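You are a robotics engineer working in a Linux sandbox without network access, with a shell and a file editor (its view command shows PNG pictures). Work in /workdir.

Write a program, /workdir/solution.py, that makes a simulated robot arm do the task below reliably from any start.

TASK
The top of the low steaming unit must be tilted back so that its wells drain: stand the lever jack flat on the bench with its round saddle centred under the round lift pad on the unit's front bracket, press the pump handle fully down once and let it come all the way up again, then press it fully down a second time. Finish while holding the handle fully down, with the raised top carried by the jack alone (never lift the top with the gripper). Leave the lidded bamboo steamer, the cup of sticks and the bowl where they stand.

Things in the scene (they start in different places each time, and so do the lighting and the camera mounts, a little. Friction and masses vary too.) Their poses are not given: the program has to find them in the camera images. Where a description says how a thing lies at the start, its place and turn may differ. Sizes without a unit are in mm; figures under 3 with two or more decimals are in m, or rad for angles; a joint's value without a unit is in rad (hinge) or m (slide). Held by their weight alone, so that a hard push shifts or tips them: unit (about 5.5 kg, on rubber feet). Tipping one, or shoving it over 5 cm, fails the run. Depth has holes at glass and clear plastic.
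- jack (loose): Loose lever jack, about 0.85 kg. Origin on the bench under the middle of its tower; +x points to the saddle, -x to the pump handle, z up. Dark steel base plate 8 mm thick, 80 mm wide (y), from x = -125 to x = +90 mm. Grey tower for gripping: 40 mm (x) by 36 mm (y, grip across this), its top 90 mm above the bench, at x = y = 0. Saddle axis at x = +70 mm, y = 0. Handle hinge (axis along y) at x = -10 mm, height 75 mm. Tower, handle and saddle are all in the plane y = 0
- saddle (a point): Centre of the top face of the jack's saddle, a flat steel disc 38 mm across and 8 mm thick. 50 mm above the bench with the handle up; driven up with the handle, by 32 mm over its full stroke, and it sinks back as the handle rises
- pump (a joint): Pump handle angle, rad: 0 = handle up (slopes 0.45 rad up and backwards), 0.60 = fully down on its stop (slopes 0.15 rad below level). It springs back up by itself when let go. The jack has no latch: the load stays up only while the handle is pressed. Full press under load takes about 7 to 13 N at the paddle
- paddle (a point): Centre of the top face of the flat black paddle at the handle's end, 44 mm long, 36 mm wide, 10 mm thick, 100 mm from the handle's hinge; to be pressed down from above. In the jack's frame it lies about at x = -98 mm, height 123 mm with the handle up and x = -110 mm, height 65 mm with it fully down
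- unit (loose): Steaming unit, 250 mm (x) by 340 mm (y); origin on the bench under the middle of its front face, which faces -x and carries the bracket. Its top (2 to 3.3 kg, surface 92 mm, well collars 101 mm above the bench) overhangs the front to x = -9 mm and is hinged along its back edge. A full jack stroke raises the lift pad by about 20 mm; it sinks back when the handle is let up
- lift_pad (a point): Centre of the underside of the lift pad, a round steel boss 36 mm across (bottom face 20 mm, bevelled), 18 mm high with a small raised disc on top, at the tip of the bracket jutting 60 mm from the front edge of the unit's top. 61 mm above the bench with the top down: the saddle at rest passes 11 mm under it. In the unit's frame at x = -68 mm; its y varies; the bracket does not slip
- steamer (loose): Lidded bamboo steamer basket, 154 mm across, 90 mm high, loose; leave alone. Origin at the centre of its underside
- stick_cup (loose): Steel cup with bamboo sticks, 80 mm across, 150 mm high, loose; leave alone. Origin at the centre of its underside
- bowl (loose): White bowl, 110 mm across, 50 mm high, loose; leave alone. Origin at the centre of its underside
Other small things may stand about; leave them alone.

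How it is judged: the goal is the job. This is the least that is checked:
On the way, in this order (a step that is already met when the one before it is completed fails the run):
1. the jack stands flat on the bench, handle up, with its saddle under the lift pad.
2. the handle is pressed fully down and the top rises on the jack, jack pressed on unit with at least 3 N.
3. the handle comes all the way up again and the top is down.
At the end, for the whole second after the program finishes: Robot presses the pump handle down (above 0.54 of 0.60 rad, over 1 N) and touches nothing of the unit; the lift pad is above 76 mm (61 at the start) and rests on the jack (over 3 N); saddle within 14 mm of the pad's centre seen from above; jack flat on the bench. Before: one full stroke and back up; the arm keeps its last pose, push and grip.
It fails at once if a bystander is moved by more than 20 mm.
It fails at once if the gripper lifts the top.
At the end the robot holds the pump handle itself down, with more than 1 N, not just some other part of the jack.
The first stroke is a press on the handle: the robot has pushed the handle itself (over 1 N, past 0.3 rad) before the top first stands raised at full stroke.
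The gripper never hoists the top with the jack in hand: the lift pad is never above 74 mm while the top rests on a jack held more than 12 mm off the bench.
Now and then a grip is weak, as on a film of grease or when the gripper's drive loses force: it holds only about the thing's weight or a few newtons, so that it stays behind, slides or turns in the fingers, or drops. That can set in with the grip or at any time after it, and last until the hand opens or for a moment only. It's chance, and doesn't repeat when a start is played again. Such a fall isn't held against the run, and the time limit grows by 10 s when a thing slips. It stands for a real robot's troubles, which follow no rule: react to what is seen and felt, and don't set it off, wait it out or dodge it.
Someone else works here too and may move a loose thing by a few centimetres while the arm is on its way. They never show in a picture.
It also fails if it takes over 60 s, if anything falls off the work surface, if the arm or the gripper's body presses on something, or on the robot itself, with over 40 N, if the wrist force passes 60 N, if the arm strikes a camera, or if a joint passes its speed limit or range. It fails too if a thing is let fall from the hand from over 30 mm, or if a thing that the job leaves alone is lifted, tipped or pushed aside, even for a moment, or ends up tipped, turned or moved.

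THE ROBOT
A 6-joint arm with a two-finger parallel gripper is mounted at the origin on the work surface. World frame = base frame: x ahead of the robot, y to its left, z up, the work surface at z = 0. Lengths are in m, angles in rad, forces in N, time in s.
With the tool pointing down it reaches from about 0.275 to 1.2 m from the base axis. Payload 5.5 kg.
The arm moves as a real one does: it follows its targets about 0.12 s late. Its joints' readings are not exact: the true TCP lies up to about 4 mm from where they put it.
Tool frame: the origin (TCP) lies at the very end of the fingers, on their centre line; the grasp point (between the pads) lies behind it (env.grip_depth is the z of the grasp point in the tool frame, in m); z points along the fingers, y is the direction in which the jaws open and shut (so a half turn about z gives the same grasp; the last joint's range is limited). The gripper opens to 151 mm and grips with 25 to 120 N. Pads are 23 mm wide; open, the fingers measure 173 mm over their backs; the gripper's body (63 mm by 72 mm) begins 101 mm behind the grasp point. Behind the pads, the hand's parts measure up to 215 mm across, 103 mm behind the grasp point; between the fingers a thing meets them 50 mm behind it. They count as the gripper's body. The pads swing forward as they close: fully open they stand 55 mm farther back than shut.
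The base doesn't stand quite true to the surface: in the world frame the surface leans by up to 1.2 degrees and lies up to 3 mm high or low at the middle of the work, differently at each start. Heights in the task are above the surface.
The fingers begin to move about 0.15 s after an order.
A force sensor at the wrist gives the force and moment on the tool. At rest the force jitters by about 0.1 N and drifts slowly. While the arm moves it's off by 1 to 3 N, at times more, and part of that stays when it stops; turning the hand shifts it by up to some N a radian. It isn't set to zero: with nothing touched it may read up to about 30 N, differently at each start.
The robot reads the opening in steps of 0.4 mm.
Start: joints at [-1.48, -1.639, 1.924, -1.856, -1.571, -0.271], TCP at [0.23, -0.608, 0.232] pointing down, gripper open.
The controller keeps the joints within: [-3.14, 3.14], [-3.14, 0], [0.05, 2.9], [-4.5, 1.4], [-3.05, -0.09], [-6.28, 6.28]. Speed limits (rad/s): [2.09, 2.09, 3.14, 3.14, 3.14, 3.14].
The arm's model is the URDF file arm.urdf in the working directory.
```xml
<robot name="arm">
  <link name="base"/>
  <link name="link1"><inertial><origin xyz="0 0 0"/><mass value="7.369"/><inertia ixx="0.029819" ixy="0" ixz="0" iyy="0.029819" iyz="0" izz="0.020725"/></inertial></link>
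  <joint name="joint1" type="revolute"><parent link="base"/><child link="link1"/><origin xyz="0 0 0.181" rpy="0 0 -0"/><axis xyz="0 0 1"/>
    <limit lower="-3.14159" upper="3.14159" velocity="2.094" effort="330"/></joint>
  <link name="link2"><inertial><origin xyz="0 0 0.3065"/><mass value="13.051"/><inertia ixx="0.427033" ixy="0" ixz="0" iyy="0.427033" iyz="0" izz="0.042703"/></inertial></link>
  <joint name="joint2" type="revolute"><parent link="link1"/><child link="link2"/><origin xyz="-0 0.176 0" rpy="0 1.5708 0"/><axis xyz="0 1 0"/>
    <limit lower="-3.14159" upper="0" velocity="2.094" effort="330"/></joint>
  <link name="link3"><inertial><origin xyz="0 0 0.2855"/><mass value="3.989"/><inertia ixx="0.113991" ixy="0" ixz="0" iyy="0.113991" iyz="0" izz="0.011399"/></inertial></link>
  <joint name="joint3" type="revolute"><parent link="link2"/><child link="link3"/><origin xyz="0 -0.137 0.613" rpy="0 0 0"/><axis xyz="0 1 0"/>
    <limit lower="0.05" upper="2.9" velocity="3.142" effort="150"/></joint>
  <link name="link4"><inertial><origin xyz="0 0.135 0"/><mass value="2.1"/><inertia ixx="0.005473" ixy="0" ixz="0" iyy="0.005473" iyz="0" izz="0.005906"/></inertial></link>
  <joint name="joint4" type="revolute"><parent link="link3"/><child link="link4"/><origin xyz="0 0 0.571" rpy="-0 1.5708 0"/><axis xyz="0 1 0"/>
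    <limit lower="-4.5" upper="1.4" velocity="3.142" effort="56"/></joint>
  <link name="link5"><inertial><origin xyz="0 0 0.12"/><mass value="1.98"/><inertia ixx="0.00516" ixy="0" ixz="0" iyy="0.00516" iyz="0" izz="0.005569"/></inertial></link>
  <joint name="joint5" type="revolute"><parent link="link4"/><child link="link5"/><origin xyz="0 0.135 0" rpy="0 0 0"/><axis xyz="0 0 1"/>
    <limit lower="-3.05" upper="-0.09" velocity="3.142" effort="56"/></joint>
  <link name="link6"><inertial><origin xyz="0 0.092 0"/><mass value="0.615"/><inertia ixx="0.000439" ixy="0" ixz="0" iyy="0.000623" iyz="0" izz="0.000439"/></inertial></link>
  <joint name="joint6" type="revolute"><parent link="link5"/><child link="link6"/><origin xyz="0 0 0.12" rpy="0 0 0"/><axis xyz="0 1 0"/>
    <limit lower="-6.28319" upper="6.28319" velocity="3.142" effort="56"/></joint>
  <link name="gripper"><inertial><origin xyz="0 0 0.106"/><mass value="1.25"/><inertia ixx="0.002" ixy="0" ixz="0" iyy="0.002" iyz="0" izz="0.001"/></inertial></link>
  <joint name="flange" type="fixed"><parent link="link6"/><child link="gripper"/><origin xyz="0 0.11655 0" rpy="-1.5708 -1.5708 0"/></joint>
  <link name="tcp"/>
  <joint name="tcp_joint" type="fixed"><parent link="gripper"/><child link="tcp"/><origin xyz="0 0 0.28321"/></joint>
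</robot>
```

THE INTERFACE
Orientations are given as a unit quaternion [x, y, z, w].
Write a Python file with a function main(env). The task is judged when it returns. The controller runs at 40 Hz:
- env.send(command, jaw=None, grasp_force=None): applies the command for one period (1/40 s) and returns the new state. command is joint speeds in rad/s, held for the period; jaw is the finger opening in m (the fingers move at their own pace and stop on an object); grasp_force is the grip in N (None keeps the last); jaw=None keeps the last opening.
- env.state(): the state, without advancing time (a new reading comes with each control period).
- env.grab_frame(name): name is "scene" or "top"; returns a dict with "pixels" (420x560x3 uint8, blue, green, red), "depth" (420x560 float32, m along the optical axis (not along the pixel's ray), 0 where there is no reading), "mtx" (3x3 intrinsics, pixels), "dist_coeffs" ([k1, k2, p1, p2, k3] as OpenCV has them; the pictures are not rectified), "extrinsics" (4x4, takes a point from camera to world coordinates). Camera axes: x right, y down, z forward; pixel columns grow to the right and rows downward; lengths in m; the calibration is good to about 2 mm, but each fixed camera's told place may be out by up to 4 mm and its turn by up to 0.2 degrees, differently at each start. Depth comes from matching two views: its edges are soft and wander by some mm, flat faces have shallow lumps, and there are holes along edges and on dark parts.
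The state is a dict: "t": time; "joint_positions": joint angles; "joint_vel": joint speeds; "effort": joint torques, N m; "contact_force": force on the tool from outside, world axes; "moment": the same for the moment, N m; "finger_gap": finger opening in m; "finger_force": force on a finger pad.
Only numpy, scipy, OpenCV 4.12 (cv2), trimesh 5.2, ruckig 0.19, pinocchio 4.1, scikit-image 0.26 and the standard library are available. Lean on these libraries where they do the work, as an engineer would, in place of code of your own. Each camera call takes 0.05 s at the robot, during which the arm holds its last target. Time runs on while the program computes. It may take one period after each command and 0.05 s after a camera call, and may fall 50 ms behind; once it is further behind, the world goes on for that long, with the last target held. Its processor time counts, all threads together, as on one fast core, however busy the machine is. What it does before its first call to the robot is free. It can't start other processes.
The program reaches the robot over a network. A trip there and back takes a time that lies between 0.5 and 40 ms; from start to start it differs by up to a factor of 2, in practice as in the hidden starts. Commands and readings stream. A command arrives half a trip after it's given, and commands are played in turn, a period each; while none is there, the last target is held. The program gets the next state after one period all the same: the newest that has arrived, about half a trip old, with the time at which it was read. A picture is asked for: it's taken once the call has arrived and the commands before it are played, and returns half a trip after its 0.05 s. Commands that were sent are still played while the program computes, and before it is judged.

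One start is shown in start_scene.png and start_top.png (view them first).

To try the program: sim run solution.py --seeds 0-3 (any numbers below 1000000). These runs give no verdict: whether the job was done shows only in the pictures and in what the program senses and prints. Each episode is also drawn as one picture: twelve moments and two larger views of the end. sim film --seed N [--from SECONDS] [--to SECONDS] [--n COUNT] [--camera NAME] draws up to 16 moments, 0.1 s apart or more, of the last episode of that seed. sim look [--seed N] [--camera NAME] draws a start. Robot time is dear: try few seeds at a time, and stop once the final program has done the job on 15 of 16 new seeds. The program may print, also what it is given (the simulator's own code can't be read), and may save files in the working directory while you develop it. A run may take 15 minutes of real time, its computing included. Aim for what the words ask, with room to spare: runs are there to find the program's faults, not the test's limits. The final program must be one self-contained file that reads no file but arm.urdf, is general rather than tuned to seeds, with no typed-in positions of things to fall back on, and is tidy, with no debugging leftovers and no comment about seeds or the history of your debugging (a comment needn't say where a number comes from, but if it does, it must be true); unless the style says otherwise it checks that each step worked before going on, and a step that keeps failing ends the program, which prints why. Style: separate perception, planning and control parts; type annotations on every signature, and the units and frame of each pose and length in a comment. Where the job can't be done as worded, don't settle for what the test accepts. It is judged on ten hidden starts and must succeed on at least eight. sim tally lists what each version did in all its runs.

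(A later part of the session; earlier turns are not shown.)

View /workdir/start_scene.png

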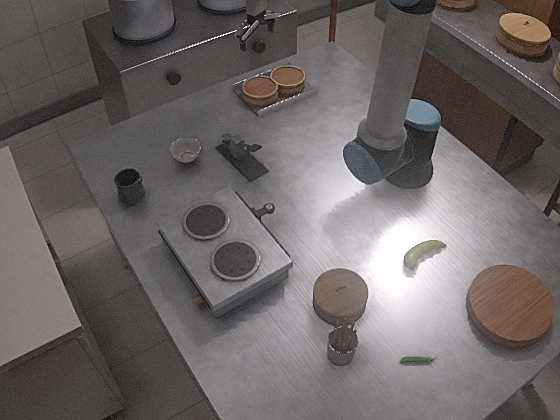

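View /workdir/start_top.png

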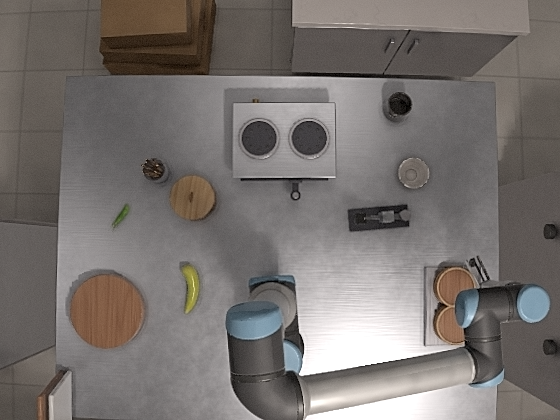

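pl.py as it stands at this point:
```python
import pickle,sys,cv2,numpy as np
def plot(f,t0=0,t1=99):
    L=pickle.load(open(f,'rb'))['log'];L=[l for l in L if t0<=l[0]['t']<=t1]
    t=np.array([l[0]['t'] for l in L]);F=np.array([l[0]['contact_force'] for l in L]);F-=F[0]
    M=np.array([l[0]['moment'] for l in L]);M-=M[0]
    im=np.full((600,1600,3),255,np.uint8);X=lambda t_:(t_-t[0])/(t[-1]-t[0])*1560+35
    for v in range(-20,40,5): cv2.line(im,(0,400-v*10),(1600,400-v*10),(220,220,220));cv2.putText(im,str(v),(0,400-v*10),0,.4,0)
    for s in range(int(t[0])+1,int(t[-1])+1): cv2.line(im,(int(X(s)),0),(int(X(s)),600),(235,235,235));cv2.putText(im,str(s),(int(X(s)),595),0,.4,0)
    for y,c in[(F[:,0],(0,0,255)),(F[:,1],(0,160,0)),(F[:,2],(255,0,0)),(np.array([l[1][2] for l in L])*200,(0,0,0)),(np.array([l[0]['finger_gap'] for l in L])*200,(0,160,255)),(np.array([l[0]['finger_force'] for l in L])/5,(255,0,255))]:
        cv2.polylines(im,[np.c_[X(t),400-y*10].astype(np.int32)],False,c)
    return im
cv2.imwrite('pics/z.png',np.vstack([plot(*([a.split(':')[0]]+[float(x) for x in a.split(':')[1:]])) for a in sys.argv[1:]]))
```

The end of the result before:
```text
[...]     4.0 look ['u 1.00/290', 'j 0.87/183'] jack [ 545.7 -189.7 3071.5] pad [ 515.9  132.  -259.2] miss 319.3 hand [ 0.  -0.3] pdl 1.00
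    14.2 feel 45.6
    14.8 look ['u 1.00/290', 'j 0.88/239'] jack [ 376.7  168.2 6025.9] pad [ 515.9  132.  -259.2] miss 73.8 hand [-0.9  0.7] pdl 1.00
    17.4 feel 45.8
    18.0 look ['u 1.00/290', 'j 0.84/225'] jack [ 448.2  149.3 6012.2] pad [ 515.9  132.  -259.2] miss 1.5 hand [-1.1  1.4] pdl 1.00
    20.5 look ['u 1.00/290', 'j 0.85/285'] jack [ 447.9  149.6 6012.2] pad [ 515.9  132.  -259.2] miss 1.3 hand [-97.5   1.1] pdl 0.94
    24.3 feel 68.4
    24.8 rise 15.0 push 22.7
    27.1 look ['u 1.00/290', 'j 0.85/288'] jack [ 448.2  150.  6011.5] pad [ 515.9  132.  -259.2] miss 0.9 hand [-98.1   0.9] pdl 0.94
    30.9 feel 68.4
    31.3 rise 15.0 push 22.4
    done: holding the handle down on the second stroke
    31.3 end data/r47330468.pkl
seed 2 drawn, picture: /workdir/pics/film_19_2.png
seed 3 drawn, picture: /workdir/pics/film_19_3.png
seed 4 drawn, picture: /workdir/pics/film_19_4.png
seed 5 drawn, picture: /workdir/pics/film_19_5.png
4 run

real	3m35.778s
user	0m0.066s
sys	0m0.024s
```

```bash
cd /workdir; wc -l solution.py; ls -la data/r*; ulimit -f; sim film --seed 4 --from 5.5 --to 12 --n 12; python3 pl.py data/r129483678.pkl:6:22 data/r47330468.pkl:4:20
```

View /workdir/pics/z.png

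```text
1104 solution.py
-rw-r--r-- 1 agent agent 66447736 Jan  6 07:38 data/r129483678.pkl
-rw-r--r-- 1 agent agent 67108864 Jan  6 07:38 data/r158089365.pkl
-rw-r--r-- 1 agent agent 59813099 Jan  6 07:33 data/r412992719.pkl
-rw-r--r-- 1 agent agent 59834731 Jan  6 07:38 data/r47330468.pkl
-rw-r--r-- 1 agent agent 59847074 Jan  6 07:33 data/r48738877.pkl
-rw-r--r-- 1 agent agent 67108864 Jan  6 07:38 data/r752440852.pkl
unlimited
picture: /workdir/pics/part_0_4.png
```

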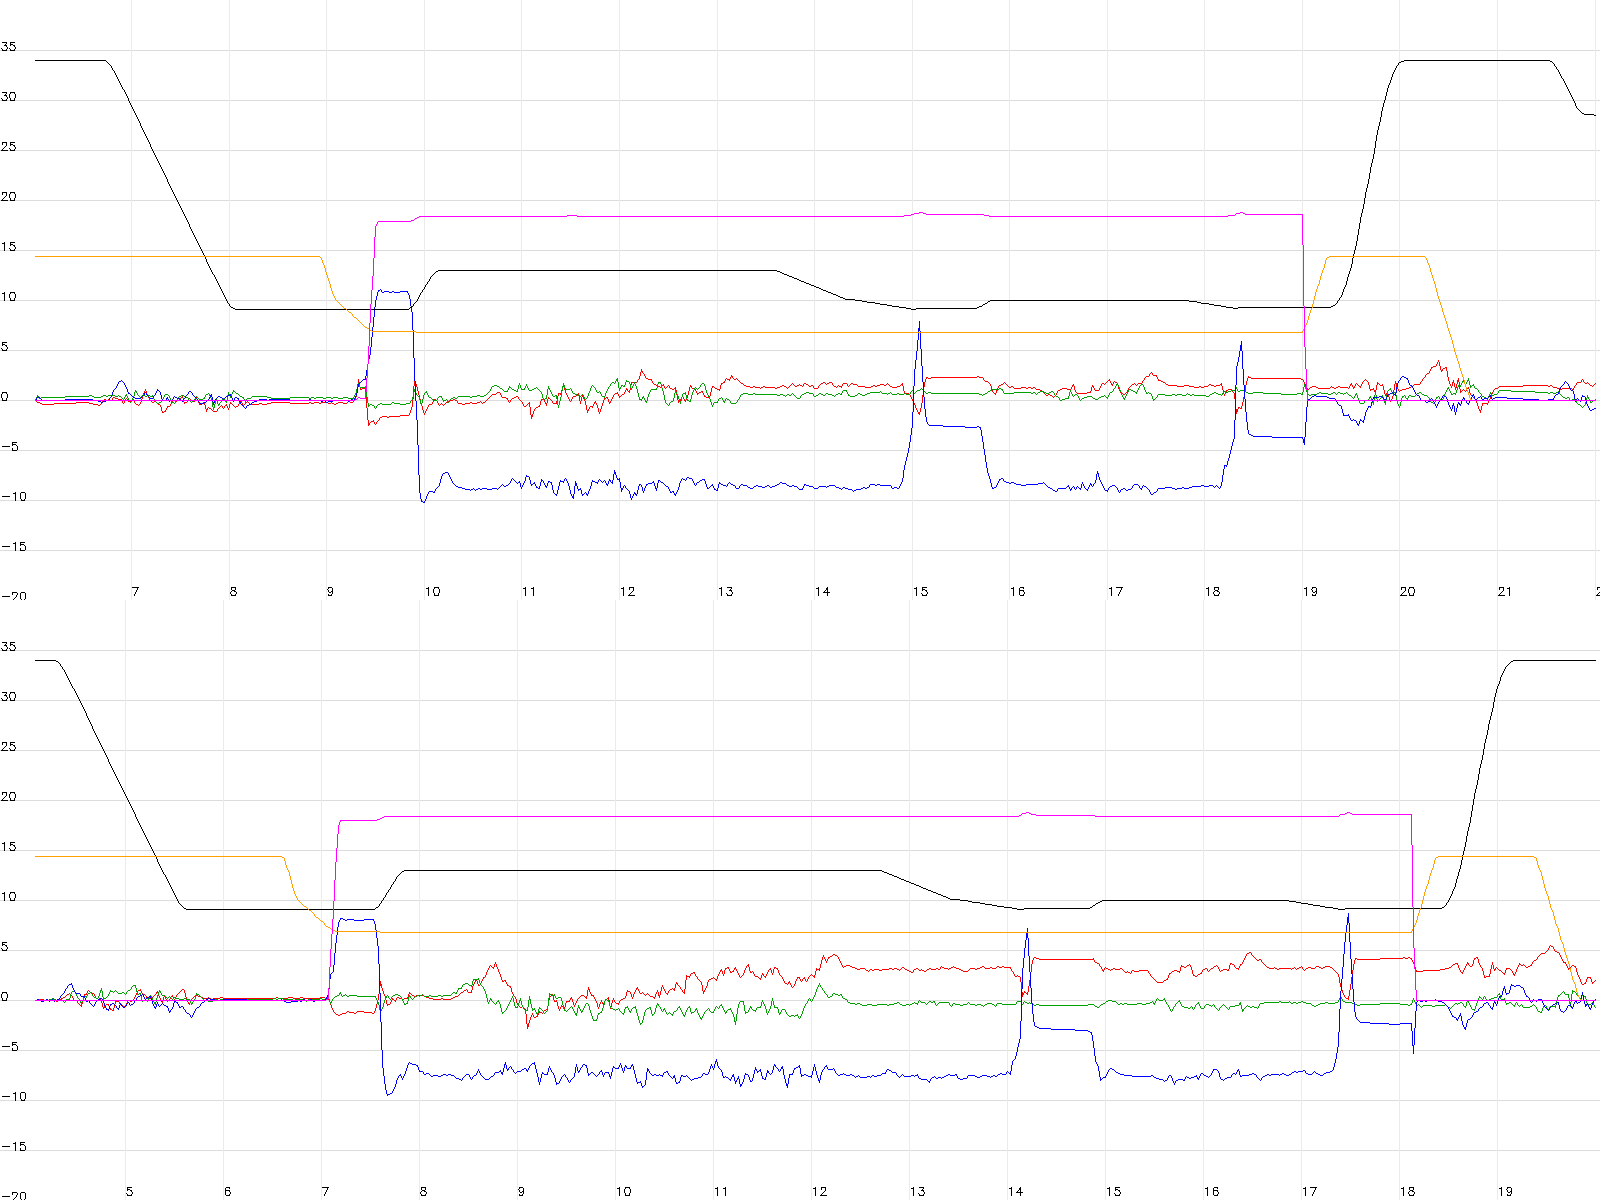

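```bash
cd /workdir; python3 - <<'E'
import pickle
for n,o in(('r158089365','a3'),('r752440852','a4')):
    u=pickle._Unpickler(open(f'data/{n}.pkl','rb'))
    try:u.load()
    except Exception as e: pass
    log=[x for s in u.metastack+[u.stack] for x in s if isinstance(x,list) and len(x)>500][0]
    pickle.dump(dict(log=log),open(f'data/{o}.pkl','wb'))
E
python3 pl.py data/a3.pkl:6:22 data/a4.pkl:4:22
```

View /workdir/pics/z.png

View /workdir/pics/part_0_4.png

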